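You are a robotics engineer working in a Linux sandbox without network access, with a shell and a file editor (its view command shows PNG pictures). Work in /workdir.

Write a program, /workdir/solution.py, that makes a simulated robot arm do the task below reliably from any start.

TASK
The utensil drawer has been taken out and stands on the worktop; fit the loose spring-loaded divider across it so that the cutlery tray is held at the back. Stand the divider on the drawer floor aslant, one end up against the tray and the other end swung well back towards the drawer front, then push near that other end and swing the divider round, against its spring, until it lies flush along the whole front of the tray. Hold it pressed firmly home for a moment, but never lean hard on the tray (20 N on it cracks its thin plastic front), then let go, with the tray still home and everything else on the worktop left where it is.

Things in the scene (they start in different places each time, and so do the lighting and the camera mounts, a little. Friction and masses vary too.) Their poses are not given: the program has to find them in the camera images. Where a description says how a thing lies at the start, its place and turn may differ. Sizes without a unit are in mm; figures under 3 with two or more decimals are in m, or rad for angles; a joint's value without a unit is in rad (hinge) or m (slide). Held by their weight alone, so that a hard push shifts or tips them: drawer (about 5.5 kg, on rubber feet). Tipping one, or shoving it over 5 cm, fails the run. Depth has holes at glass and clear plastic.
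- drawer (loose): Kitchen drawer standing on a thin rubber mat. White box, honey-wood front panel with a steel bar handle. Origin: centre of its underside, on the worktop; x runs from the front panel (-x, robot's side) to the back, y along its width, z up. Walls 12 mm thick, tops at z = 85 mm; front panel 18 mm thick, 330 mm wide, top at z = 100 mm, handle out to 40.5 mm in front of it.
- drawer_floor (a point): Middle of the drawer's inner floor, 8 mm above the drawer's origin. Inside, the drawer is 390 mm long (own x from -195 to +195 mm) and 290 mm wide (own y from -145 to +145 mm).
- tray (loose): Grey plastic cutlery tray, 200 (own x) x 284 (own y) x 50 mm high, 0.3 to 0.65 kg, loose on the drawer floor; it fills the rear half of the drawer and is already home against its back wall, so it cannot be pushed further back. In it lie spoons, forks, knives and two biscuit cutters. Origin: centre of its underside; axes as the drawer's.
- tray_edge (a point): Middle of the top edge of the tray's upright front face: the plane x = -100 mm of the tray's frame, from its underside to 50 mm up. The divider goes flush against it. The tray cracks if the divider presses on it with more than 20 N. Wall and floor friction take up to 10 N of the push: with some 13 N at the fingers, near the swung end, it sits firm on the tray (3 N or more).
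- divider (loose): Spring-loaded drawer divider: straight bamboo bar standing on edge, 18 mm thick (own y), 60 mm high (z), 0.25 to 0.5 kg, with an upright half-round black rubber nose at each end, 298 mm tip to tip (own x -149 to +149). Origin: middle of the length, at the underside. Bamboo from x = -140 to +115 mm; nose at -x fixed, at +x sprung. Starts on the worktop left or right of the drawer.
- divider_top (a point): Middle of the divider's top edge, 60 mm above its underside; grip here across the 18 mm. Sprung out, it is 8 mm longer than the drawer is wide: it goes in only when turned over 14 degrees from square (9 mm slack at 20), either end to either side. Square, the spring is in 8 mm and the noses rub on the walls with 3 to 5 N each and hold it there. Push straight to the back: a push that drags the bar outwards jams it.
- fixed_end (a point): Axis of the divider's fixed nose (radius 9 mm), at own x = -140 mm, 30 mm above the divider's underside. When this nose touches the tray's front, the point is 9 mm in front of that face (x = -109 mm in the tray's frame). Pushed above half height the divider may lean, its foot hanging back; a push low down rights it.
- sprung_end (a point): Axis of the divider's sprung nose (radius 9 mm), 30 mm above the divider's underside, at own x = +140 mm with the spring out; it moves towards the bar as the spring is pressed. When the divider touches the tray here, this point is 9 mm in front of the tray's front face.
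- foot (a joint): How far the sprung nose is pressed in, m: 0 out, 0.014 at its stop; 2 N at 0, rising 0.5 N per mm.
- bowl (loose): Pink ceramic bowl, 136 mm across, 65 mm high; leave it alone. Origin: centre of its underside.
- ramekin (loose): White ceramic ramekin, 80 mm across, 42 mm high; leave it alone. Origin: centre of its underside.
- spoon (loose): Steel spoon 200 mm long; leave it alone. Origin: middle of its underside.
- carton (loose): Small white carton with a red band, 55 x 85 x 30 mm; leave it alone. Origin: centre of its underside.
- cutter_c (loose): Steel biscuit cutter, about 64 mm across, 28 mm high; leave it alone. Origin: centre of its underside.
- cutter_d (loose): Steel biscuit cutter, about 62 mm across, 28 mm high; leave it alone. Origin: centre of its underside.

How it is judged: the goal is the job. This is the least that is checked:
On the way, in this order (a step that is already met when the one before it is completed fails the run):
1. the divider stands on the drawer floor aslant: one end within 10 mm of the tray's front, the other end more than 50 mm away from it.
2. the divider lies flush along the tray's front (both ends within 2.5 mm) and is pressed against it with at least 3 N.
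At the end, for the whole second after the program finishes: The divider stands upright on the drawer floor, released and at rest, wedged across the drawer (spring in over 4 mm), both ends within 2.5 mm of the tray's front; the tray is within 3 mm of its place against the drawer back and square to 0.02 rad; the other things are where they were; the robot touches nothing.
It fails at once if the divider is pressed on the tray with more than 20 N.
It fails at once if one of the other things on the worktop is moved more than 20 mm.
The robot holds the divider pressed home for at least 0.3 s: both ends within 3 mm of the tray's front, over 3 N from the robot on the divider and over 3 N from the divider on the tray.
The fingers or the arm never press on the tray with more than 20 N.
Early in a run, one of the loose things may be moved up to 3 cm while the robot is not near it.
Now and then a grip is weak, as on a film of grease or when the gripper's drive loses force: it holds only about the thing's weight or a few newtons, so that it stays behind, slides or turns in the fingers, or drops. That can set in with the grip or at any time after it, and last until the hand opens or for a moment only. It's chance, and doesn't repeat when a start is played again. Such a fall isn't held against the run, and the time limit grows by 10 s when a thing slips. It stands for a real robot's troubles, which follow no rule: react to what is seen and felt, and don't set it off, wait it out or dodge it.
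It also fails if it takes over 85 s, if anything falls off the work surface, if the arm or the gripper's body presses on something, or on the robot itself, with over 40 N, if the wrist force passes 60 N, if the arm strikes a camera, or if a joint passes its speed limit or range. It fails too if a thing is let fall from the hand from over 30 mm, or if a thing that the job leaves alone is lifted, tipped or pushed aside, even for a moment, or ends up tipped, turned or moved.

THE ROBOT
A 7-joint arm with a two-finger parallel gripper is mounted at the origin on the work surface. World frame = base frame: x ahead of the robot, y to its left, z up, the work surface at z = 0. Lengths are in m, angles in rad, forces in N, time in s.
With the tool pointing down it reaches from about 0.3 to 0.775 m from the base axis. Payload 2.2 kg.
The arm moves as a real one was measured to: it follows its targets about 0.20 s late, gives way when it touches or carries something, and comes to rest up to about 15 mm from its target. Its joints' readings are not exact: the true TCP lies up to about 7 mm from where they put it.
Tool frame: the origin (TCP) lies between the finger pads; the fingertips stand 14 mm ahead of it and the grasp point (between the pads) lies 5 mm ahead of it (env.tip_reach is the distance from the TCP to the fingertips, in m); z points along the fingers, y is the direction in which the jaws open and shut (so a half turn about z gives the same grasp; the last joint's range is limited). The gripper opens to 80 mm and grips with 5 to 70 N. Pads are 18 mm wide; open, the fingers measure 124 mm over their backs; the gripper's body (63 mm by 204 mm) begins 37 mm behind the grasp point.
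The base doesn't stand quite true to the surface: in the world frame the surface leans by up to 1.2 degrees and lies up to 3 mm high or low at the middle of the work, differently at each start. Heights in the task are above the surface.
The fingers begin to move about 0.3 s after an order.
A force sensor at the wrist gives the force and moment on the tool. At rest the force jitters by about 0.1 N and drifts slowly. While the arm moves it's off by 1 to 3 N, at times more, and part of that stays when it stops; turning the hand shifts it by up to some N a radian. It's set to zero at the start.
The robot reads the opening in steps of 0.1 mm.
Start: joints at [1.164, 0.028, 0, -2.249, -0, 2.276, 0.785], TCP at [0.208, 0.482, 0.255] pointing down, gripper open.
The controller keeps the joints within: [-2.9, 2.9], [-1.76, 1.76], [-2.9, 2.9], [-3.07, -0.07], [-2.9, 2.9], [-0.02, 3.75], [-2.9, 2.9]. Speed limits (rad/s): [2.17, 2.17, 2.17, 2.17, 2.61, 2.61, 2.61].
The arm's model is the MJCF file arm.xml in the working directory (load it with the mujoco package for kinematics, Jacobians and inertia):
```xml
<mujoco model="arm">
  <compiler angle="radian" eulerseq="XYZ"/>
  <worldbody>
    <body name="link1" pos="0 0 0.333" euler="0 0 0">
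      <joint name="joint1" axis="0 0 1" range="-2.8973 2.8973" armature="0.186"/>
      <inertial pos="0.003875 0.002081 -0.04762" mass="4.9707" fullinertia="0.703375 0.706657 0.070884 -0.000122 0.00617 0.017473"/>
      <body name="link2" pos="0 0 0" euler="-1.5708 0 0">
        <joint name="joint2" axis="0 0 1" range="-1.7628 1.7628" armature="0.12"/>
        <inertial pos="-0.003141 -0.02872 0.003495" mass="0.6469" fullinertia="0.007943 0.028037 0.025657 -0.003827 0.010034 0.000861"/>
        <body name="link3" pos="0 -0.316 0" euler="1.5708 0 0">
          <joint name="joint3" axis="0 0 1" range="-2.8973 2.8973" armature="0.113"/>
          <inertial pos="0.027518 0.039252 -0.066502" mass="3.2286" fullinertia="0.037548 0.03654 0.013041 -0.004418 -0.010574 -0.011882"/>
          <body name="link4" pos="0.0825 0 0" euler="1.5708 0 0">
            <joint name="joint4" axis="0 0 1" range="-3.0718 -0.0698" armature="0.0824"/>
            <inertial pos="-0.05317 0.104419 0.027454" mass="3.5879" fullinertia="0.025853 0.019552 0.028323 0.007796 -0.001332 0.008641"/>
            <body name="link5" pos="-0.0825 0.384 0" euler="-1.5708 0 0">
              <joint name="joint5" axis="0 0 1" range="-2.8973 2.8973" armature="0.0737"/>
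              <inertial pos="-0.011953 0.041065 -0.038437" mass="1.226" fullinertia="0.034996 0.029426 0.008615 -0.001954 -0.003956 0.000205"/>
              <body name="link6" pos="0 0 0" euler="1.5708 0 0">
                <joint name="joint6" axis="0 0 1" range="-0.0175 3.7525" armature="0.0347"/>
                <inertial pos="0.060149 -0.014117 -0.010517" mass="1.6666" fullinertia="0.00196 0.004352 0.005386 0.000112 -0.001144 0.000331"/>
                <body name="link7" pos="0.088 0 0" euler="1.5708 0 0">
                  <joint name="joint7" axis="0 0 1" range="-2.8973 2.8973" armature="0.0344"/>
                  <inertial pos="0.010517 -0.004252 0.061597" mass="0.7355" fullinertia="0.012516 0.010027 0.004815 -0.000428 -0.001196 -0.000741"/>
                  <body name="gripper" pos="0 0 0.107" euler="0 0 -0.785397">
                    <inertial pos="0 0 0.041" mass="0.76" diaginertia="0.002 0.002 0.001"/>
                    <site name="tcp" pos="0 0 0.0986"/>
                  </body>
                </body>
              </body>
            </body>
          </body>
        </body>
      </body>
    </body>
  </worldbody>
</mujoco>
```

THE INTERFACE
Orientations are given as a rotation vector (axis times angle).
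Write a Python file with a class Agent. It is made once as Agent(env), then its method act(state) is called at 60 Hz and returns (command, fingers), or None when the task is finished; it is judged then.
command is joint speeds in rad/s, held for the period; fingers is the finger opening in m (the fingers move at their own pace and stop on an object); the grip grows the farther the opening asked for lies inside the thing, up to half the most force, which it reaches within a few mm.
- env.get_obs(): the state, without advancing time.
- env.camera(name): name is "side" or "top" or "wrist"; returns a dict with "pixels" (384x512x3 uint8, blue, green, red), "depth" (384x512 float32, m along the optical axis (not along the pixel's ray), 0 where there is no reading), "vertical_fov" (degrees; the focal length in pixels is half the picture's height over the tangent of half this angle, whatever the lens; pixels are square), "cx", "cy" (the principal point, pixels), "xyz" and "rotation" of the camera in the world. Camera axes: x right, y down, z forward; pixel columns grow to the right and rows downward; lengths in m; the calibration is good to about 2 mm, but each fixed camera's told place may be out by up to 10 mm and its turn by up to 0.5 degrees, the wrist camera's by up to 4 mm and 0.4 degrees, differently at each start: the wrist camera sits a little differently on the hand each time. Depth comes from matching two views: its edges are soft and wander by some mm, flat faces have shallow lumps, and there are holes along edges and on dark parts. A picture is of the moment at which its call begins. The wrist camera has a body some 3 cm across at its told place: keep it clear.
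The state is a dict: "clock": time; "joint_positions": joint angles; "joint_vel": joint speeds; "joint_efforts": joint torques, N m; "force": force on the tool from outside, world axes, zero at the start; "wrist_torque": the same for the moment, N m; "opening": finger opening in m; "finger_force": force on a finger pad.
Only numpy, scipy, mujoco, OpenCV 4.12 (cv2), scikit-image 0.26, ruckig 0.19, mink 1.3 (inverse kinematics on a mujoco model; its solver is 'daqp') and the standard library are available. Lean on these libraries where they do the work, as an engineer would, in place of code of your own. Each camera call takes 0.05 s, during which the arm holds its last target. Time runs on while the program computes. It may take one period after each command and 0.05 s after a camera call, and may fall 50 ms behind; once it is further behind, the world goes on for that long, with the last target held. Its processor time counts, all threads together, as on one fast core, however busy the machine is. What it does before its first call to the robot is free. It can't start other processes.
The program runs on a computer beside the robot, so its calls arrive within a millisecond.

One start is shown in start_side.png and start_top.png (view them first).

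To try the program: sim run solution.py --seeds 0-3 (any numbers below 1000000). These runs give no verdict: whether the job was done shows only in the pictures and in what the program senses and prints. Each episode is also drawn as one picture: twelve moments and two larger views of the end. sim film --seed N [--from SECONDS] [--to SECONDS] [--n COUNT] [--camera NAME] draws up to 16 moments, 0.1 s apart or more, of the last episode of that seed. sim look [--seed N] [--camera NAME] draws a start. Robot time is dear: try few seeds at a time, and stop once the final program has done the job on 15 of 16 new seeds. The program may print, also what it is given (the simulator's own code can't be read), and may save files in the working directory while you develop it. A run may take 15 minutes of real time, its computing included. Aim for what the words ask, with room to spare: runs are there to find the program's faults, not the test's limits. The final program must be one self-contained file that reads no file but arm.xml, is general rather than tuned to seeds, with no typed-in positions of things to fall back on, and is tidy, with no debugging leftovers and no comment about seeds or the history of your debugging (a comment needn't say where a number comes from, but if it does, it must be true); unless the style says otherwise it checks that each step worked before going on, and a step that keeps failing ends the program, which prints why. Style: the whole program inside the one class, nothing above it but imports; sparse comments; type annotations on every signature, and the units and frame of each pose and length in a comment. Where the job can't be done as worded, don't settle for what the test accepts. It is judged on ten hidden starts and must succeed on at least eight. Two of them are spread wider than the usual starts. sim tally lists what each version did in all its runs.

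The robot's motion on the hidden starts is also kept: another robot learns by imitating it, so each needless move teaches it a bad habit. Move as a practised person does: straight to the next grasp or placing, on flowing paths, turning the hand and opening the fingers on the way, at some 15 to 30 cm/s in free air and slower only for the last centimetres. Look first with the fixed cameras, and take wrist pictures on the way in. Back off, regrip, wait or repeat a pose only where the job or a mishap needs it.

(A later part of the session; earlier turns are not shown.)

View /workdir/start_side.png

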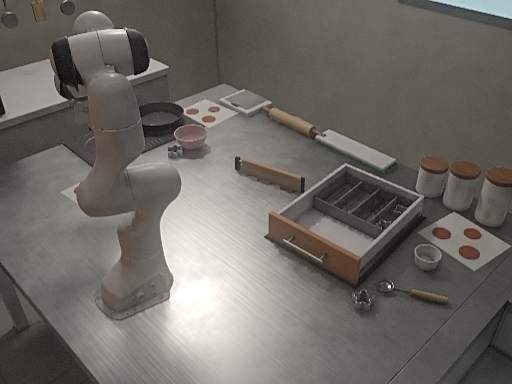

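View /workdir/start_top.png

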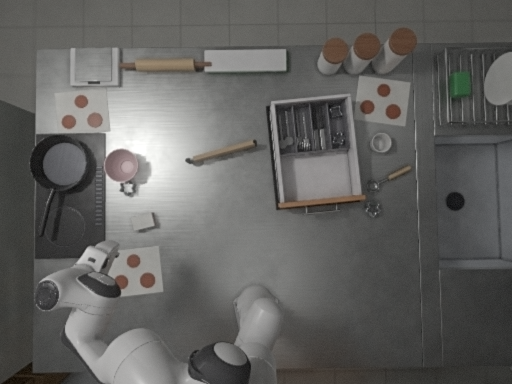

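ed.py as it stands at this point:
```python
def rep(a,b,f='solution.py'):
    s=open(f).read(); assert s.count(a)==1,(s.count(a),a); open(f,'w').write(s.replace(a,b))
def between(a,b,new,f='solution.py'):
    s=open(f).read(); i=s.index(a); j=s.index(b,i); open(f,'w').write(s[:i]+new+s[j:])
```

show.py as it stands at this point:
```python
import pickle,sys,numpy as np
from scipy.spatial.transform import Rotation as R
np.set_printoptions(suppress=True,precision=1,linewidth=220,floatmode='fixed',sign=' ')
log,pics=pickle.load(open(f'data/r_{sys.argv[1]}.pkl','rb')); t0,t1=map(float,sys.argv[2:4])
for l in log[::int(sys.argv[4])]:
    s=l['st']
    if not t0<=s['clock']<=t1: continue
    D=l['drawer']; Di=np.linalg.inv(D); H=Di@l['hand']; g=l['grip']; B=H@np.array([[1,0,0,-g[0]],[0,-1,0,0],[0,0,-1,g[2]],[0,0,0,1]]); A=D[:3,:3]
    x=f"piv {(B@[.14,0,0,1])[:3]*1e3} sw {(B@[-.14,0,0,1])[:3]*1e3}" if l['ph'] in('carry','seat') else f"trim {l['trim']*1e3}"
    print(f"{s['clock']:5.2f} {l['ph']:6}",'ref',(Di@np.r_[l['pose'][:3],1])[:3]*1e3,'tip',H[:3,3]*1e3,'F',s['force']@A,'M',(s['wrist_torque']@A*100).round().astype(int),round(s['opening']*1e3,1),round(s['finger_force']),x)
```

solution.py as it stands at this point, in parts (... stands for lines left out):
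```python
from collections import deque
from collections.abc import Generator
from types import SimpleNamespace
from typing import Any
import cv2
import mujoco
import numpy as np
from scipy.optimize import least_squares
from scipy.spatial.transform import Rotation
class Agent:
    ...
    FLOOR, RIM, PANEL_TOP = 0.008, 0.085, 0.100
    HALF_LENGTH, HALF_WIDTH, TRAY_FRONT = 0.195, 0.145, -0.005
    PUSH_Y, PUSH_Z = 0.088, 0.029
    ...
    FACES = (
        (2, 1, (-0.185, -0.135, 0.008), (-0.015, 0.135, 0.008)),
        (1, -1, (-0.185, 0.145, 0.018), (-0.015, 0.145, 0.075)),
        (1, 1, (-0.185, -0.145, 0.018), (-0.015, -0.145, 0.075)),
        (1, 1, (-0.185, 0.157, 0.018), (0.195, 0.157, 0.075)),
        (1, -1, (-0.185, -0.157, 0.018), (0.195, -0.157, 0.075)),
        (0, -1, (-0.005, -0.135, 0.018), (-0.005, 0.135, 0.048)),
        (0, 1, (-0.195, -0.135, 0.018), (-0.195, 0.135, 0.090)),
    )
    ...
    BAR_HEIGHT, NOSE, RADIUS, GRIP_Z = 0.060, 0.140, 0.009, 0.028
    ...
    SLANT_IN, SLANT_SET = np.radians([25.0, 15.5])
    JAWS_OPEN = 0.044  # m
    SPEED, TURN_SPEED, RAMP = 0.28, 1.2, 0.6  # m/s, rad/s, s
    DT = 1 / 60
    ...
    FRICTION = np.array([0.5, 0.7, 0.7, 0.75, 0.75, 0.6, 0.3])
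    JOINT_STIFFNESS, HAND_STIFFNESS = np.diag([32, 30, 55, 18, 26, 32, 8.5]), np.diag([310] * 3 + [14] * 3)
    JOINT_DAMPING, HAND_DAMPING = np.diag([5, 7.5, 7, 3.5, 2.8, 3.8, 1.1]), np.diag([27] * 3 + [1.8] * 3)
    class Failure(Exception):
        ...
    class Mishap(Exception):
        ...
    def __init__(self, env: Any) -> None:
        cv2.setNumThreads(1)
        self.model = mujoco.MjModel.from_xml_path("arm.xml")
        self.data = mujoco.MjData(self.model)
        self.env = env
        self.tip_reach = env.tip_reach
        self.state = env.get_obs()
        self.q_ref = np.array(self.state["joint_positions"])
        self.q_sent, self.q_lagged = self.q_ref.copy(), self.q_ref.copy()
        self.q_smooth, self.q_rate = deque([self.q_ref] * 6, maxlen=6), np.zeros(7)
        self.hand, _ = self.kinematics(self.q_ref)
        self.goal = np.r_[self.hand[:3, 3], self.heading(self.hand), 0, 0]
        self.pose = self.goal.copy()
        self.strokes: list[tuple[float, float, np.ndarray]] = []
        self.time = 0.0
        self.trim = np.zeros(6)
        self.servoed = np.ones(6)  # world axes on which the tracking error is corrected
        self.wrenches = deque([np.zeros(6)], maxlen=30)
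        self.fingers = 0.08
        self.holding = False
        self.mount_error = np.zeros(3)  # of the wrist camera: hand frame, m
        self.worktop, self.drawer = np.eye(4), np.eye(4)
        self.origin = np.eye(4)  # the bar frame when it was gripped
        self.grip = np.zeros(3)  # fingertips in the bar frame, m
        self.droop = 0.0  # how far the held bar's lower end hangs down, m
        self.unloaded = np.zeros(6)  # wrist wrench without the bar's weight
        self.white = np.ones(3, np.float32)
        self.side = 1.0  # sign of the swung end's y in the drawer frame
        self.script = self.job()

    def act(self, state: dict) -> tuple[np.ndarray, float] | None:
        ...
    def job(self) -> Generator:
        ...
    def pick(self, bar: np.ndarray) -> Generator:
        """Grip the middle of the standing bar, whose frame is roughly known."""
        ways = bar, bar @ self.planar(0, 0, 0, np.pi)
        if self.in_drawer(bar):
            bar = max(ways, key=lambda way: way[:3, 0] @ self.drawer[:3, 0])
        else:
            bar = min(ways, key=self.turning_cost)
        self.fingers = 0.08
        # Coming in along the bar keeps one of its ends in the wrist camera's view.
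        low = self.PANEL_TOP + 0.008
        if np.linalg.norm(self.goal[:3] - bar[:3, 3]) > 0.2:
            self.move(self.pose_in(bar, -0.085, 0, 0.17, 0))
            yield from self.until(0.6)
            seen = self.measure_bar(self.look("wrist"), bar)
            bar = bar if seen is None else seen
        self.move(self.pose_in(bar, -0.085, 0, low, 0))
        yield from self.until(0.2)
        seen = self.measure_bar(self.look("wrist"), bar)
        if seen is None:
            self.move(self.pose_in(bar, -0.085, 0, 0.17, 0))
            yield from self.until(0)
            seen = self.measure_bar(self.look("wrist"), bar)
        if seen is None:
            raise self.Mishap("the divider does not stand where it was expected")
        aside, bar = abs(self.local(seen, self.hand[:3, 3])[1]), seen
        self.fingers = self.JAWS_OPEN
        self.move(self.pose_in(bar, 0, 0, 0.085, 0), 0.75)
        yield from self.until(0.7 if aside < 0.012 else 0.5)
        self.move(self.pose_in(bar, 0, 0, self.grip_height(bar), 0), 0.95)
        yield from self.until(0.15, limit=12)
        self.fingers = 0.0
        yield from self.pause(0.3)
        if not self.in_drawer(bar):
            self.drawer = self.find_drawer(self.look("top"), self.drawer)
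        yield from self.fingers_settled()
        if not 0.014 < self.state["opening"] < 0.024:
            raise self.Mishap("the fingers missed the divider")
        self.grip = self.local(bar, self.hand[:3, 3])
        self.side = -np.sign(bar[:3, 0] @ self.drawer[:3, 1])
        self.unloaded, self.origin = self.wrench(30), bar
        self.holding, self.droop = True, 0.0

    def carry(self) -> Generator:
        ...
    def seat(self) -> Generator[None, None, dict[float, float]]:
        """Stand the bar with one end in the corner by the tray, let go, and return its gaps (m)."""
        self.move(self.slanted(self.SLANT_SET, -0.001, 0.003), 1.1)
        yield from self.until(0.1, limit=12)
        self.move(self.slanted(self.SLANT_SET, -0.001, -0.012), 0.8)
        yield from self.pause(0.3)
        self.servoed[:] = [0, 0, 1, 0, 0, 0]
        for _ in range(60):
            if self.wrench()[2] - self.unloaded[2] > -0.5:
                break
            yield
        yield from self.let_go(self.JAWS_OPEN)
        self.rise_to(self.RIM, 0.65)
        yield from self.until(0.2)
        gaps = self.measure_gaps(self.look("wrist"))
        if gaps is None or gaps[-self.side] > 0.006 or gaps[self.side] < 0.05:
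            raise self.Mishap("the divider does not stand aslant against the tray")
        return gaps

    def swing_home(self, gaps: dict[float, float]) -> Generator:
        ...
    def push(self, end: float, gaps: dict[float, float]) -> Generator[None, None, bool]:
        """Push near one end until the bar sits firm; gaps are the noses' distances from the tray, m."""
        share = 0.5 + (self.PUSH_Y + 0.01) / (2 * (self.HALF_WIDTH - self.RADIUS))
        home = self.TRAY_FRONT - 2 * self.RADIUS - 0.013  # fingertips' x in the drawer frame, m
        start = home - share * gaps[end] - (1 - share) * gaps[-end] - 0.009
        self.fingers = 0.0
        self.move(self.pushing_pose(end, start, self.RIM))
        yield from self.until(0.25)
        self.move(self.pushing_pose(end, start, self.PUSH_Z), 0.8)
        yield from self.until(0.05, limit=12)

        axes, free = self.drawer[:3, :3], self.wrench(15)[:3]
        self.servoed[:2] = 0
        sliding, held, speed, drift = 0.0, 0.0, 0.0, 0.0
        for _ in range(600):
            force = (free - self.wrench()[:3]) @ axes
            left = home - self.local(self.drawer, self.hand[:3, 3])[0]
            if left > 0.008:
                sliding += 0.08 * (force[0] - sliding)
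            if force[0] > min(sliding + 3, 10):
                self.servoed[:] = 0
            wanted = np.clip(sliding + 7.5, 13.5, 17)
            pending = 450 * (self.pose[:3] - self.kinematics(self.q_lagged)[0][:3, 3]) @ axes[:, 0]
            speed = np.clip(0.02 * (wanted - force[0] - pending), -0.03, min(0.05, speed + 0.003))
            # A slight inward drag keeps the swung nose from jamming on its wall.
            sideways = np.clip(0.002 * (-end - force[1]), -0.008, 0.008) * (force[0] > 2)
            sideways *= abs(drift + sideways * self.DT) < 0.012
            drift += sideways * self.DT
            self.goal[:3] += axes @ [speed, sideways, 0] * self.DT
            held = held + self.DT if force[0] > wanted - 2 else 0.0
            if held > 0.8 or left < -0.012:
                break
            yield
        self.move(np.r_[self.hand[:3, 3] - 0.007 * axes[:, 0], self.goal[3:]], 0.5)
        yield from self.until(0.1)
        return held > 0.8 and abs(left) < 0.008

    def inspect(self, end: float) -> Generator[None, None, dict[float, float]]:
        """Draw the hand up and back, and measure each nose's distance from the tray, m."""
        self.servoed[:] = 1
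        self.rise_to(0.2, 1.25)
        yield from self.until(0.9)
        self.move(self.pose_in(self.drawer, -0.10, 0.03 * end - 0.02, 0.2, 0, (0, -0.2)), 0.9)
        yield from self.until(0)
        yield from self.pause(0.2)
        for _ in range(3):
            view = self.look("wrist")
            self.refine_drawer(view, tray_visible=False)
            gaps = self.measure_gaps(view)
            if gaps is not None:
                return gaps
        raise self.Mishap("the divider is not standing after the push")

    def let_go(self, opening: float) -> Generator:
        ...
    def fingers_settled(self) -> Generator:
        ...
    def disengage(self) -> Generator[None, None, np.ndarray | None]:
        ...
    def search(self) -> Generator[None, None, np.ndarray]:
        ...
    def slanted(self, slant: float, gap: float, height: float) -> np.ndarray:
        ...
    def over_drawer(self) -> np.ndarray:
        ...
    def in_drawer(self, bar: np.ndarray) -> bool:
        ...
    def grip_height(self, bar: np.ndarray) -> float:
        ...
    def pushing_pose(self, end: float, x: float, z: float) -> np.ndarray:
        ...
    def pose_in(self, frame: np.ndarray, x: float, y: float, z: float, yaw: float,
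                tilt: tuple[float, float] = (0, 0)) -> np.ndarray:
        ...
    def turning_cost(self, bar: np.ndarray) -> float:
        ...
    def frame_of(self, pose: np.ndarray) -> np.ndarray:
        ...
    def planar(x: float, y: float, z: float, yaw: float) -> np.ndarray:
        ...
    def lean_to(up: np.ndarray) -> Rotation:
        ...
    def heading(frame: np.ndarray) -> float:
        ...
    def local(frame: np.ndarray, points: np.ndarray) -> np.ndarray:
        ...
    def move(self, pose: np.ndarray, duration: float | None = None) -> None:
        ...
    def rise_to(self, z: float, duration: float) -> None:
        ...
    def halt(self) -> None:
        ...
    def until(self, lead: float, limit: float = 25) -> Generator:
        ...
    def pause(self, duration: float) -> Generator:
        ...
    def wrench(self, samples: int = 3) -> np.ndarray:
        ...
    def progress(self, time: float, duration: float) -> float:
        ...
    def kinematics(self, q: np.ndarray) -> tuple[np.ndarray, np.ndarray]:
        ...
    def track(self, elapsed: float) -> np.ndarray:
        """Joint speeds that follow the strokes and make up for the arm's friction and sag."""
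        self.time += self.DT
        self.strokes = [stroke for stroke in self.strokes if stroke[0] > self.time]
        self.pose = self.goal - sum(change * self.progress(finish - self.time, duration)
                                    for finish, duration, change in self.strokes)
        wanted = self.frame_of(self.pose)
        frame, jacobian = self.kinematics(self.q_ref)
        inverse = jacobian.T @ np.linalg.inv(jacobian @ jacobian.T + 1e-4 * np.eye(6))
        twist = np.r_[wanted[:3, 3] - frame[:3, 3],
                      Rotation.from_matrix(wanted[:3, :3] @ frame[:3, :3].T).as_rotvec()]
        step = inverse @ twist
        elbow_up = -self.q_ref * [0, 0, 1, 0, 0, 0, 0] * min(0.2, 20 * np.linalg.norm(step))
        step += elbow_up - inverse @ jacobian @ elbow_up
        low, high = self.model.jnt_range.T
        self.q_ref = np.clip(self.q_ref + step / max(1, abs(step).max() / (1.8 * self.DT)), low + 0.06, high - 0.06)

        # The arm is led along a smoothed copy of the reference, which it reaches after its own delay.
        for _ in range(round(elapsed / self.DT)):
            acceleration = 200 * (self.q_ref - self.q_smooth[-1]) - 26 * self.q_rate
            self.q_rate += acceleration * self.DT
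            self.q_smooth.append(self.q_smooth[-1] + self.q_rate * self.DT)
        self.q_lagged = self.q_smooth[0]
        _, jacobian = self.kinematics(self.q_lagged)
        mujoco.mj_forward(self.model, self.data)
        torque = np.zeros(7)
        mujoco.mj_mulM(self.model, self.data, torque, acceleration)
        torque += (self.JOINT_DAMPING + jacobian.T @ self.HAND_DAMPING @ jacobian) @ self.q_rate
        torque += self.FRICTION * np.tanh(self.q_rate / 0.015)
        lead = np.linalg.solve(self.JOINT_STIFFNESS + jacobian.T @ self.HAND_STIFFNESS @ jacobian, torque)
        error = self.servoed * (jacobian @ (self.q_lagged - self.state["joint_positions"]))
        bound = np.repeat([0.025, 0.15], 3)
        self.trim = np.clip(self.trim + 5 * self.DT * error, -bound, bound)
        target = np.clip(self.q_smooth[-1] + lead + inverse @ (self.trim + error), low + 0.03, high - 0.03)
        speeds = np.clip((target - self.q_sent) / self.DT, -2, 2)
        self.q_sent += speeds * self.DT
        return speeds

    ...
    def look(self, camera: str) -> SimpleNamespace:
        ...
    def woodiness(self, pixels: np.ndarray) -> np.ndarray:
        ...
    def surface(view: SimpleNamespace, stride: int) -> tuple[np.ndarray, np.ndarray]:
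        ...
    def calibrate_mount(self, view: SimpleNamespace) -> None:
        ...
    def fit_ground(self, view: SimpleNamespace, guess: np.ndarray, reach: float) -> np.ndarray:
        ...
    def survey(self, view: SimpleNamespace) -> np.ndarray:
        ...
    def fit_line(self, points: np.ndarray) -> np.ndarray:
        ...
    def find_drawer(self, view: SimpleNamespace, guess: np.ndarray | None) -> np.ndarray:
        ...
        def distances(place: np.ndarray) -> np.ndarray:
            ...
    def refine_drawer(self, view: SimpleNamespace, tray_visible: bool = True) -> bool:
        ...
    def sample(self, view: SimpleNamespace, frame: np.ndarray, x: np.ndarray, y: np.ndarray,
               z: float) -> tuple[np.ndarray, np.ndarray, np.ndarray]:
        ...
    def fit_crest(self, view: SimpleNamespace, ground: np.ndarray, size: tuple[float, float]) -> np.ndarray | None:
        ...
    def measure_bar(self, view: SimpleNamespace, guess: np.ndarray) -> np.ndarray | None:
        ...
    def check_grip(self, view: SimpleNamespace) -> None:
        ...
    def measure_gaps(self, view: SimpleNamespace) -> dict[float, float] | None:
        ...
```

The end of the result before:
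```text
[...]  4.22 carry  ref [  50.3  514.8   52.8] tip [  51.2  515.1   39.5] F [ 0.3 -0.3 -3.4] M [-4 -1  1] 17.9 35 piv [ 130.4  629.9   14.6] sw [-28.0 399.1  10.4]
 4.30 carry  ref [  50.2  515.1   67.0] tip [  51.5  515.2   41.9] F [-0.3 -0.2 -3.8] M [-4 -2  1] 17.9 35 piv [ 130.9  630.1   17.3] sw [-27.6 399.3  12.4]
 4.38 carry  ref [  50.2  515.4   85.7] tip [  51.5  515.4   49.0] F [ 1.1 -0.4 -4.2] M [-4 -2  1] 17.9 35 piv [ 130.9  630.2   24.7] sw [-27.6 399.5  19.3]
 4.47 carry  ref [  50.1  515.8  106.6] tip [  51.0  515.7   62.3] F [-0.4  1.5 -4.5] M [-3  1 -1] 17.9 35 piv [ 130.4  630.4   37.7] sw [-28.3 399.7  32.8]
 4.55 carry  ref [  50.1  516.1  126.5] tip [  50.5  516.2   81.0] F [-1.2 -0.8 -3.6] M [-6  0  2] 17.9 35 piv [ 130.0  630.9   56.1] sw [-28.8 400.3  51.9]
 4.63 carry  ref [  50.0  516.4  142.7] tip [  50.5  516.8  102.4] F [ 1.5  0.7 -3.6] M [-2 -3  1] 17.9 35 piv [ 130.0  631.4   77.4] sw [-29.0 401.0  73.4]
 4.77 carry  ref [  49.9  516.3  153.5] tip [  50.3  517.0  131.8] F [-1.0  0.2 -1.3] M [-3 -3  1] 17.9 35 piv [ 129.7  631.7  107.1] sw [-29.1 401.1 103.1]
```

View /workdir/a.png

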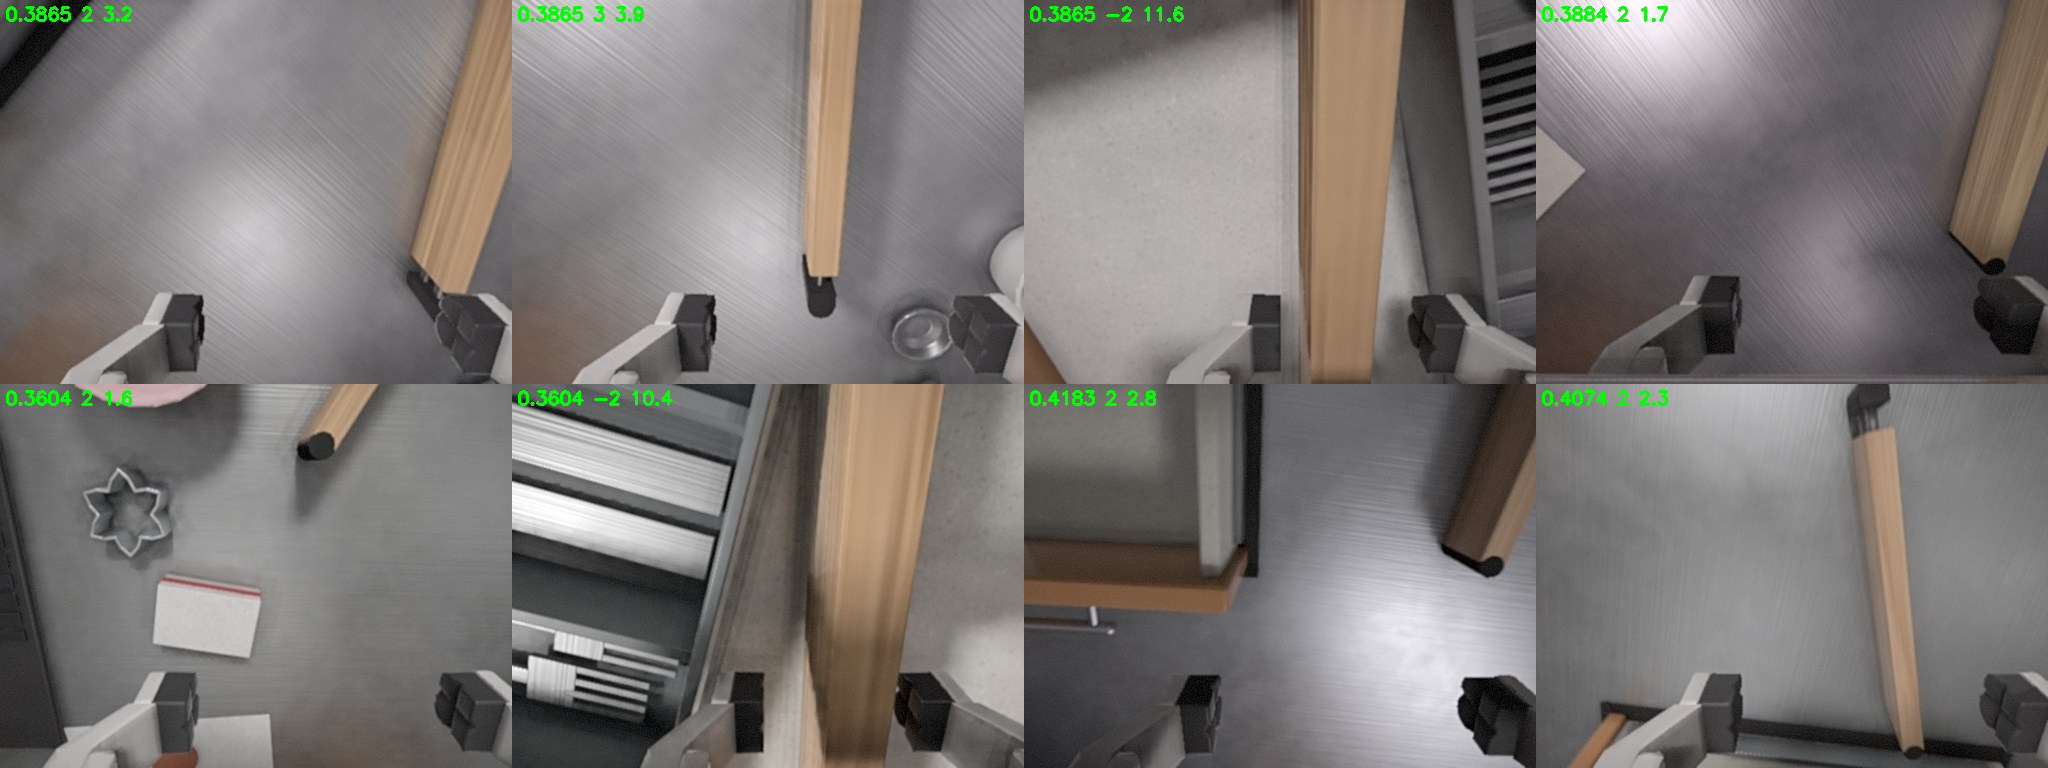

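```bash
cd /workdir; python - <<'E'
from ed import *
between("        axes, free = self.drawer","    def inspect",'''        axes, free = self.drawer[:3, :3], self.wrench(15)[:3]
        self.servoed[:2] = 0
        sliding, speed, held, drift = 0.0, 0.0, 0.0, np.zeros(2)
        for _ in range(480):
            force = (free - self.wrench()[:3]) @ axes
            left = home - self.local(self.drawer, self.hand[:3, 3])[0]
            if left > 0.008:
                sliding += 0.08 * (force[0] - sliding)
            if home - left > start + 0.004:
                self.servoed[2], self.pressing = 0, True
            stopped = force[0] > min(sliding + 3, 11)
            if stopped:
                self.servoed[:] = 0
            wanted = np.clip(sliding + 7, 13, 16.5)
            pending = 450 * (self.pose[:3] - self.kinematics(self.q_lagged)[0][:3, 3]) @ axes[:, 0]
            fastest = 0.025 if stopped else np.clip(1.8 * left, 0.015, 0.05)
            speed = np.clip(0.008 * (wanted - force[0] - pending), -0.02, min(fastest, speed + 0.003))
            # Bearing 1 N inwards and 1 N down keeps the bar from jamming and from riding up.
            across = np.clip(0.002 * ([-end, -1] - force[1:]), -0.006, 0.006) * (force[0] > 1.5) * self.DT
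            across = np.clip(drift + across, [-0.005 - 0.004 * end, -0.005], [0.005 - 0.004 * end, 0.005]) - drift
            drift += across
            self.goal[:3] += axes @ np.r_[speed * self.DT, across]
            held = held + self.DT if force[0] > wanted - 2 else 0.0
            if held > 0.7 or left < -0.012:
                break
            yield
        self.pressing = False
        self.move(np.r_[self.hand[:3, 3] - 0.007 * axes[:, 0], self.goal[3:]], 0.5)
        yield from self.until(0.1)
        return held > 0.7 and abs(left) < 0.008

''')
rep("        self.holding = False\n        self.mount","        self.holding = self.pressing = False\n        self.friction_aid = 1.0\n        self.mount")
rep("        torque += self.FRICTION * np.tanh","        # Against a hard stop the friction aid would make the force hunt.\n        self.friction_aid += 0.06 * ((not self.pressing) - self.friction_aid)\n        torque += self.friction_aid * self.FRICTION * np.tanh")
rep("            yield from self.until(0.6)\n","            yield from self.until(0.45)\n")
rep("self.move(self.pose_in(bar, -0.085, 0, low, 0))","self.move(self.pose_in(bar, -0.085, 0, low, 0), 0.7)")
rep("-0.001, -0.012), 0.8)","-0.001, -0.009), 0.8)")
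E
cat solution.py dbg_tail.py > dbg.py; sim run dbg.py --seeds 3,5,9 | grep -v "drawer [TF]"; python show.py 0.3790 12.4 17.5 8
cat > drop.py <<'E'
import mujoco,pickle,glob,numpy as np,collections
from scipy.spatial.transform import Rotation as R
X='''<mujoco><option timestep=".002" cone="elliptic"/><default><geom friction=".4" solref=".006 1"/></default><worldbody><geom type="plane" size="2 2 1"/>
<geom type="box" size=".2 .15 .004" pos="0 0 .004"/><geom type="box" size=".2 .006 .0425" pos="0 .151 .0425"/><geom type="box" size=".2 .006 .0425" pos="0 -.151 .0425"/><geom type="box" size=".006 .157 .0425" pos=".201 0 .0425"/><geom type="box" size=".009 .165 .05" pos="-.204 0 .05"/><geom type="box" size=".1 .142 .025" pos=".095 0 .033"/>
<body><freejoint/><geom type="box" size=".145 .009 .03" pos="0 0 .03" mass=".38"/></body></worldbody></mujoco>'''
m=mujoco.MjModel.from_xml_string(X); C=collections.Counter(); out=[]
for f in glob.glob('data/r_*.pkl'):
    log=[l for l in pickle.load(open(f,'rb'))[0]]; D=np.linalg.inv(log[-1]['drawer']); k=[i for i,l in enumerate(log) if l['st']['finger_force']>25]
    for i in k[::12]:
        B=D@log[i]['hand']@np.array([[1,0,0,0],[0,-1,0,0],[0,0,-1,.028],[0,0,0,1]]); v=D[:3,:3]@(log[i+1]['hand']-log[i-1]['hand'])[:3,3]/(log[i+1]['st']['clock']-log[i-1]['st']['clock'])
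        d=mujoco.MjData(m); d.qpos[:3]=B[:3,3]+[0,0,.003]; d.qpos[3:]=R.from_matrix(B[:3,:3]).as_quat(scalar_first=True); d.qvel[:2]=v[:2]; d.qvel[3:]=np.random.randn(3)*.2; mujoco.mj_step(m,d,900)
        M=d.xmat[1].reshape(3,3); c=d.xipos[1]; key=('up' if abs(M[2,2])>.8 else 'flat' if abs(M[2,1])>.85 else 'rolled','pitched' if abs(M[2,0])>.05 else 'level','out' if abs(c[1])>.16 else 'in/on high' if c[2]>.045 else 'in low'); C[key]+=1
for k,v in C.most_common(): print(k,round(v/sum(C.values()),2))
E
python drop.py
```

```text
seed 3: ran (19.23 s)
  peaks (forces smoothed over 0.04 s; joint_speed as a share of its limit): {'wrist_N': 12.44, 'joint_speed': 0.67}
  printed:
    1.97 bar [587.5 158.6   5.5] [39.61, -1.96, 0.55] tipz 0.183
    2.53 bar [587.3 155.6   4.8] [39.79, -1.96, 0.31] tipz 0.141
    10.00 gaps -1.0 {-1.0: 75.8, 1.0: 1.6}
    17.88 gaps -1.0 {-1.0: 0.6, 1.0: 0.3}
    The divider is home.
    data/r_0.3790.pkl
seed 5: ran (18.95 s, 0.05 s of it while the program computed)
  peaks (forces smoothed over 0.04 s; joint_speed as a share of its limit): {'wrist_N': 13.73, 'joint_speed': 0.63}
  printed:
    1.82 bar [573.6 274.7   9.2] [51.41, -1.02, 1.28] tipz 0.181
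    2.38 bar [573.5 272.1   8.1] [51.5, -1.06, 1.11] tipz 0.141
    10.12 gaps -1.0 {-1.0: 77.2, 1.0: 1.7}
    17.60 gaps -1.0 {-1.0: 0.9, 1.0: 0.3}
    The divider is home.
    data/r_0.3884.pkl
seed 9: ran (19.0 s, 0.05 s of it while the program computed)
  peaks (forces smoothed over 0.04 s; joint_speed as a share of its limit): {'wrist_N': 13.65, 'joint_speed': 0.67}
  printed:
    2.45 bar [540.7 101.3   1.3] [113.92, -0.31, -0.33] tipz 0.179
    3.02 bar [539.  101.    0.1] [113.98, -0.3, -0.61] tipz 0.141
    10.28 gaps -1.0 {-1.0: 75.3, 1.0: 2.8}
    17.65 gaps -1.0 {-1.0: 0.5, 1.0: 0.2}
    The divider is home.
    data/r_0.4074.pkl
seed 3 drawn, picture: /workdir/pics/film_23_3.png
seed 5 drawn, picture: /workdir/pics/film_23_5.png
seed 9 drawn, picture: /workdir/pics/film_23_9.png
3 run
12.42 swing_home ref [-94.5 -88.0  29.0] tip [-103.3  -88.6   30.2] F [ 0.2  0.2 -0.4] M [44 31 -1] 0.4 0 trim [ 0.1 -1.8  1.5 -3.8 -3.2  4.2]
12.55 swing_home ref [-87.8 -87.9  29.1] tip [-98.2 -88.8  29.1] F [-1.8  0.3  1.2] M [49 57 -7] 0.4 1 trim [ 0.1 -1.8  1.5 -4.6 -2.5  4.5]
12.68 swing_home ref [-81.1 -87.8  29.2] tip [-94.0 -88.5  29.6] F [-2.2 -0.5 -0.6] M [ 31  83 -21] 0.4 1 trim [ 0.1 -1.8  1.5 -4.8 -1.7  5.5]
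12.82 swing_home ref [-75.7 -87.6  29.2] tip [-92.0 -89.2  29.6] F [-3.7 -0.5 -0.2] M [ 37  97 -26] 0.4 2 trim [ 0.1 -1.8  1.5 -5.2 -2.4  7.8]
12.95 swing_home ref [-70.1 -87.6  29.0] tip [-89.3 -89.8  29.6] F [-3.4 -0.9 -0.8] M [ 27 108 -32] 0.4 2 trim [ 0.1 -1.8  1.5 -5.4 -4.1 10.5]
13.08 swing_home ref [-64.9 -87.7  28.8] tip [-85.7 -90.7  29.5] F [-4.5 -1.7 -0.2] M [ 15 117 -38] 0.4 2 trim [ 0.1 -1.8  1.5 -4.8 -5.2 12.8]
13.22 swing_home ref [-60.2 -87.9  28.7] tip [-81.7 -91.7  29.5] F [-5.2 -2.0 -0.2] M [ 10 124 -41] 0.4 2 trim [ 0.1 -1.8  1.5 -3.7 -6.0 15.0]
13.35 swing_home ref [-55.8 -88.4  28.6] tip [-77.8 -92.6  29.5] F [-5.1 -2.5  0.3] M [  6 132 -45] 0.4 2 trim [ 0.1 -1.8  1.5 -3.0 -7.0 16.8]
13.48 swing_home ref [-51.2 -88.8  28.6] tip [-73.9 -93.5  29.5] F [-4.9 -2.2 -0.1] M [  4 134 -47] 0.4 2 trim [ 0.1 -1.8  1.5 -2.4 -7.8 18.3]
13.62 swing_home ref [-46.9 -89.0  28.4] tip [-70.0 -94.3  29.4] F [-5.5 -2.5 -0.7] M [  4 138 -47] 0.4 3 trim [ 0.1 -1.8  1.5 -2.0 -8.2 19.4]
13.75 swing_home ref [-42.6 -89.0  28.3] tip [-66.0 -95.0  29.4] F [-5.8 -2.7  0.5] M [  3 138 -48] 0.4 3 trim [ 0.1 -1.8  1.5 -2.0 -8.5 20.2]
13.88 swing_home ref [-38.4 -89.0  28.3] tip [-62.0 -95.7  29.4] F [-5.8 -3.1 -0.2] M [ -9 141 -51] 0.4 3 trim [ 0.1 -1.8  1.5 -2.1 -8.6 21.0]
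14.02 swing_home ref [-34.2 -89.0  28.3] tip [-57.9 -96.2  29.4] F [-6.0 -2.7  0.2] M [-13 140 -53] 0.4 3 trim [ 0.1 -1.8  1.5 -1.8 -8.5 21.8]
14.15 swing_home ref [-30.1 -89.0  28.3] tip [-53.6 -96.7  29.4] F [-6.2 -3.3 -0.0] M [-17 140 -53] 0.4 3 trim [ 0.1 -1.8  1.5 -1.5 -8.4 22.5]
14.28 swing_home ref [-26.5 -89.0  28.1] tip [-49.5 -97.2  29.3] F [-5.2 -3.3 -0.3] M [-23 140 -54] 0.4 3 trim [ 0.1 -1.8  1.5 -1.3 -8.1 22.9]
14.42 swing_home ref [-23.8 -89.0  28.1] tip [-45.3 -97.5  29.3] F [-5.3 -3.7  0.0] M [-28 136 -56] 0.4 3 trim [ 0.1 -1.8  1.5 -1.3 -7.5 23.3]
14.55 swing_home ref [-21.8 -89.0  28.0] tip [-41.7 -97.8  29.3] F [-5.3 -4.2 -0.3] M [-36 133 -55] 0.4 3 trim [ 0.1 -1.8  1.5 -1.5 -6.4 23.6]
14.68 swing_home ref [-19.8 -89.0  27.9] tip [-38.8 -97.9  29.2] F [-5.4 -4.3 -0.2] M [-38 131 -56] 0.4 2 trim [ 0.1 -1.8  1.5 -1.9 -5.2 23.7]
14.82 swing_home ref [-17.8 -89.0  27.8] tip [-36.3 -98.1  29.2] F [-5.9 -4.4  0.4] M [-44 144 -61] 0.4 3 trim [ 0.1 -1.8  1.5 -2.3 -4.1 23.5]
14.95 swing_home ref [-15.8 -89.0  28.1] tip [-36.1 -98.1  29.2] F [-7.5 -3.7  1.2] M [-37 171 -69] 0.4 4 trim [ 0.1 -1.8  1.5 -2.5 -4.4 23.8]
15.08 swing_home ref [-13.8 -89.0  28.4] tip [-36.0 -98.1  29.2] F [-8.5 -3.5  1.3] M [-32 185 -73] 0.4 4 trim [ 0.1 -1.8  1.5 -3.0 -5.9 25.0]
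15.22 swing_home ref [-11.5 -89.0  28.8] tip [-36.0 -98.1  29.2] F [-9.1 -3.4  1.7] M [-32 196 -76] 0.4 4 trim [ 0.1 -1.8  1.5 -3.1 -6.3 25.3]
15.35 swing_home ref [-10.3 -89.0  29.4] tip [-35.8 -98.1  29.2] F [-10.9  -2.5   3.0] M [-27 226 -85] 0.4 5 trim [ 0.1 -1.8  1.5 -3.1 -6.3 25.3]
15.48 swing_home ref [ -9.5 -89.0  30.2] tip [-35.9 -98.2  29.3] F [-11.0  -2.6   2.7] M [-27 229 -86] 0.4 5 trim [ 0.1 -1.8  1.5 -3.1 -6.3 25.3]
15.62 swing_home ref [ -8.7 -89.0  30.8] tip [-35.8 -98.1  29.3] F [-11.4  -2.5   2.8] M [-25 239 -90] 0.4 6 trim [ 0.1 -1.8  1.5 -3.1 -6.3 25.3]
15.75 swing_home ref [ -8.1 -89.0  31.5] tip [-35.8 -98.1  29.3] F [-11.6  -2.5   2.6] M [-24 245 -91] 0.4 6 trim [ 0.1 -1.8  1.5 -3.1 -6.3 25.3]
15.88 swing_home ref [ -7.7 -89.0  32.2] tip [-35.8 -98.2  29.4] F [-11.9  -2.5   2.5] M [-23 249 -92] 0.4 6 trim [ 0.1 -1.8  1.5 -3.1 -6.3 25.3]
16.02 swing_home ref [ -7.5 -89.0  32.7] tip [-35.8 -98.1  29.4] F [-12.1  -2.6   2.3] M [-22 251 -93] 0.4 6 trim [ 0.1 -1.8  1.5 -3.1 -6.3 25.3]
16.15 swing_home ref [-14.4 -90.8  32.1] tip [-35.9 -98.2  29.4] F [-11.5  -2.2   2.2] M [-16 245 -89] 0.4 6 trim [ 0.1 -1.8  1.5 -3.1 -6.3 25.3]
16.28 swing_home ref [-32.0 -95.3  30.4] tip [-36.3 -98.4  29.3] F [-6.4 -0.7  2.3] M [ 19 149 -47] 0.4 3 trim [ 0.1 -1.8  1.5 -3.1 -6.3 25.3]
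16.42 swing_home ref [-42.3 -98.0  29.5] tip [-37.2 -98.7  29.4] F [-1.1 -0.7 -0.1] M [38 38 -3] 0.4 0 trim [ 2.3 -0.8  1.8 -3.3 -8.1 23.6]
16.55 swing_home ref [-42.8 -98.1  32.1] tip [-36.8 -97.9  29.8] F [-1.7 -2.1 -0.6] M [  6  73 -23] 0.4 1 trim [ 5.8  1.4  2.5 -3.6 -9.5 14.6]
16.68 swing_home ref [-42.8 -98.1  43.7] tip [-37.1 -96.5  30.4] F [ 0.0 -0.3 -1.2] M [49 36 -1] 0.4 0 trim [ 3.6  1.0  2.7 -5.3 -5.0 12.4]
16.82 swing_home ref [-43.0 -98.0  67.1] tip [-39.4 -97.2  38.3] F [ 0.2 -0.2 -1.5] M [ 47  34   1] 0.4 0 trim [ 0.9  0.1  3.3 -3.9 -1.3  9.6]
16.95 swing_home ref [-46.6 -95.0  99.4] tip [-42.3 -98.2  57.8] F [-0.6  0.7 -0.5] M [44 36 -2] 0.4 0 trim [-0.1 -0.2  3.5 -0.2 -0.1  6.6]
17.08 swing_home ref [-57.4 -85.9 134.3] tip [-44.4 -97.7  88.2] F [ 1.0  1.2  0.6] M [ 39  26   3] 0.4 0 trim [-0.2  0.1  2.5  1.2  0.0  4.2]
17.22 swing_home ref [-73.5 -72.3 165.9] tip [-52.4 -93.0 122.4] F [ 1.7 -0.3  0.6] M [ 32  21   4] 0.4 0 trim [-0.3  1.7  0.1  2.9  0.6  0.4]
17.35 swing_home ref [-88.8 -59.4 187.8] tip [-69.3 -83.8 151.4] F [ 0.2 -1.9  0.1] M [ 14  33   3] 0.4 0 trim [ 1.0  5.3 -2.3  6.8  0.9 -1.1]
17.48 swing_home ref [-97.8 -51.9 198.0] tip [-83.0 -66.2 173.8] F [ 0.1 -0.6 -0.9] M [12 38 -4] 0.4 0 trim [ 3.1  7.9 -2.1  8.0 -1.2 -0.4]
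('up', 'level', 'in low') 0.46
('up', 'level', 'out') 0.33
('up', 'pitched', 'in/on high') 0.06
('flat', 'pitched', 'in/on high') 0.04
('up', 'pitched', 'out') 0.04
('flat', 'level', 'out') 0.03
('flat', 'pitched', 'out') 0.01
('flat', 'level', 'in low') 0.0
('rolled', 'level', 'in low') 0.0
```

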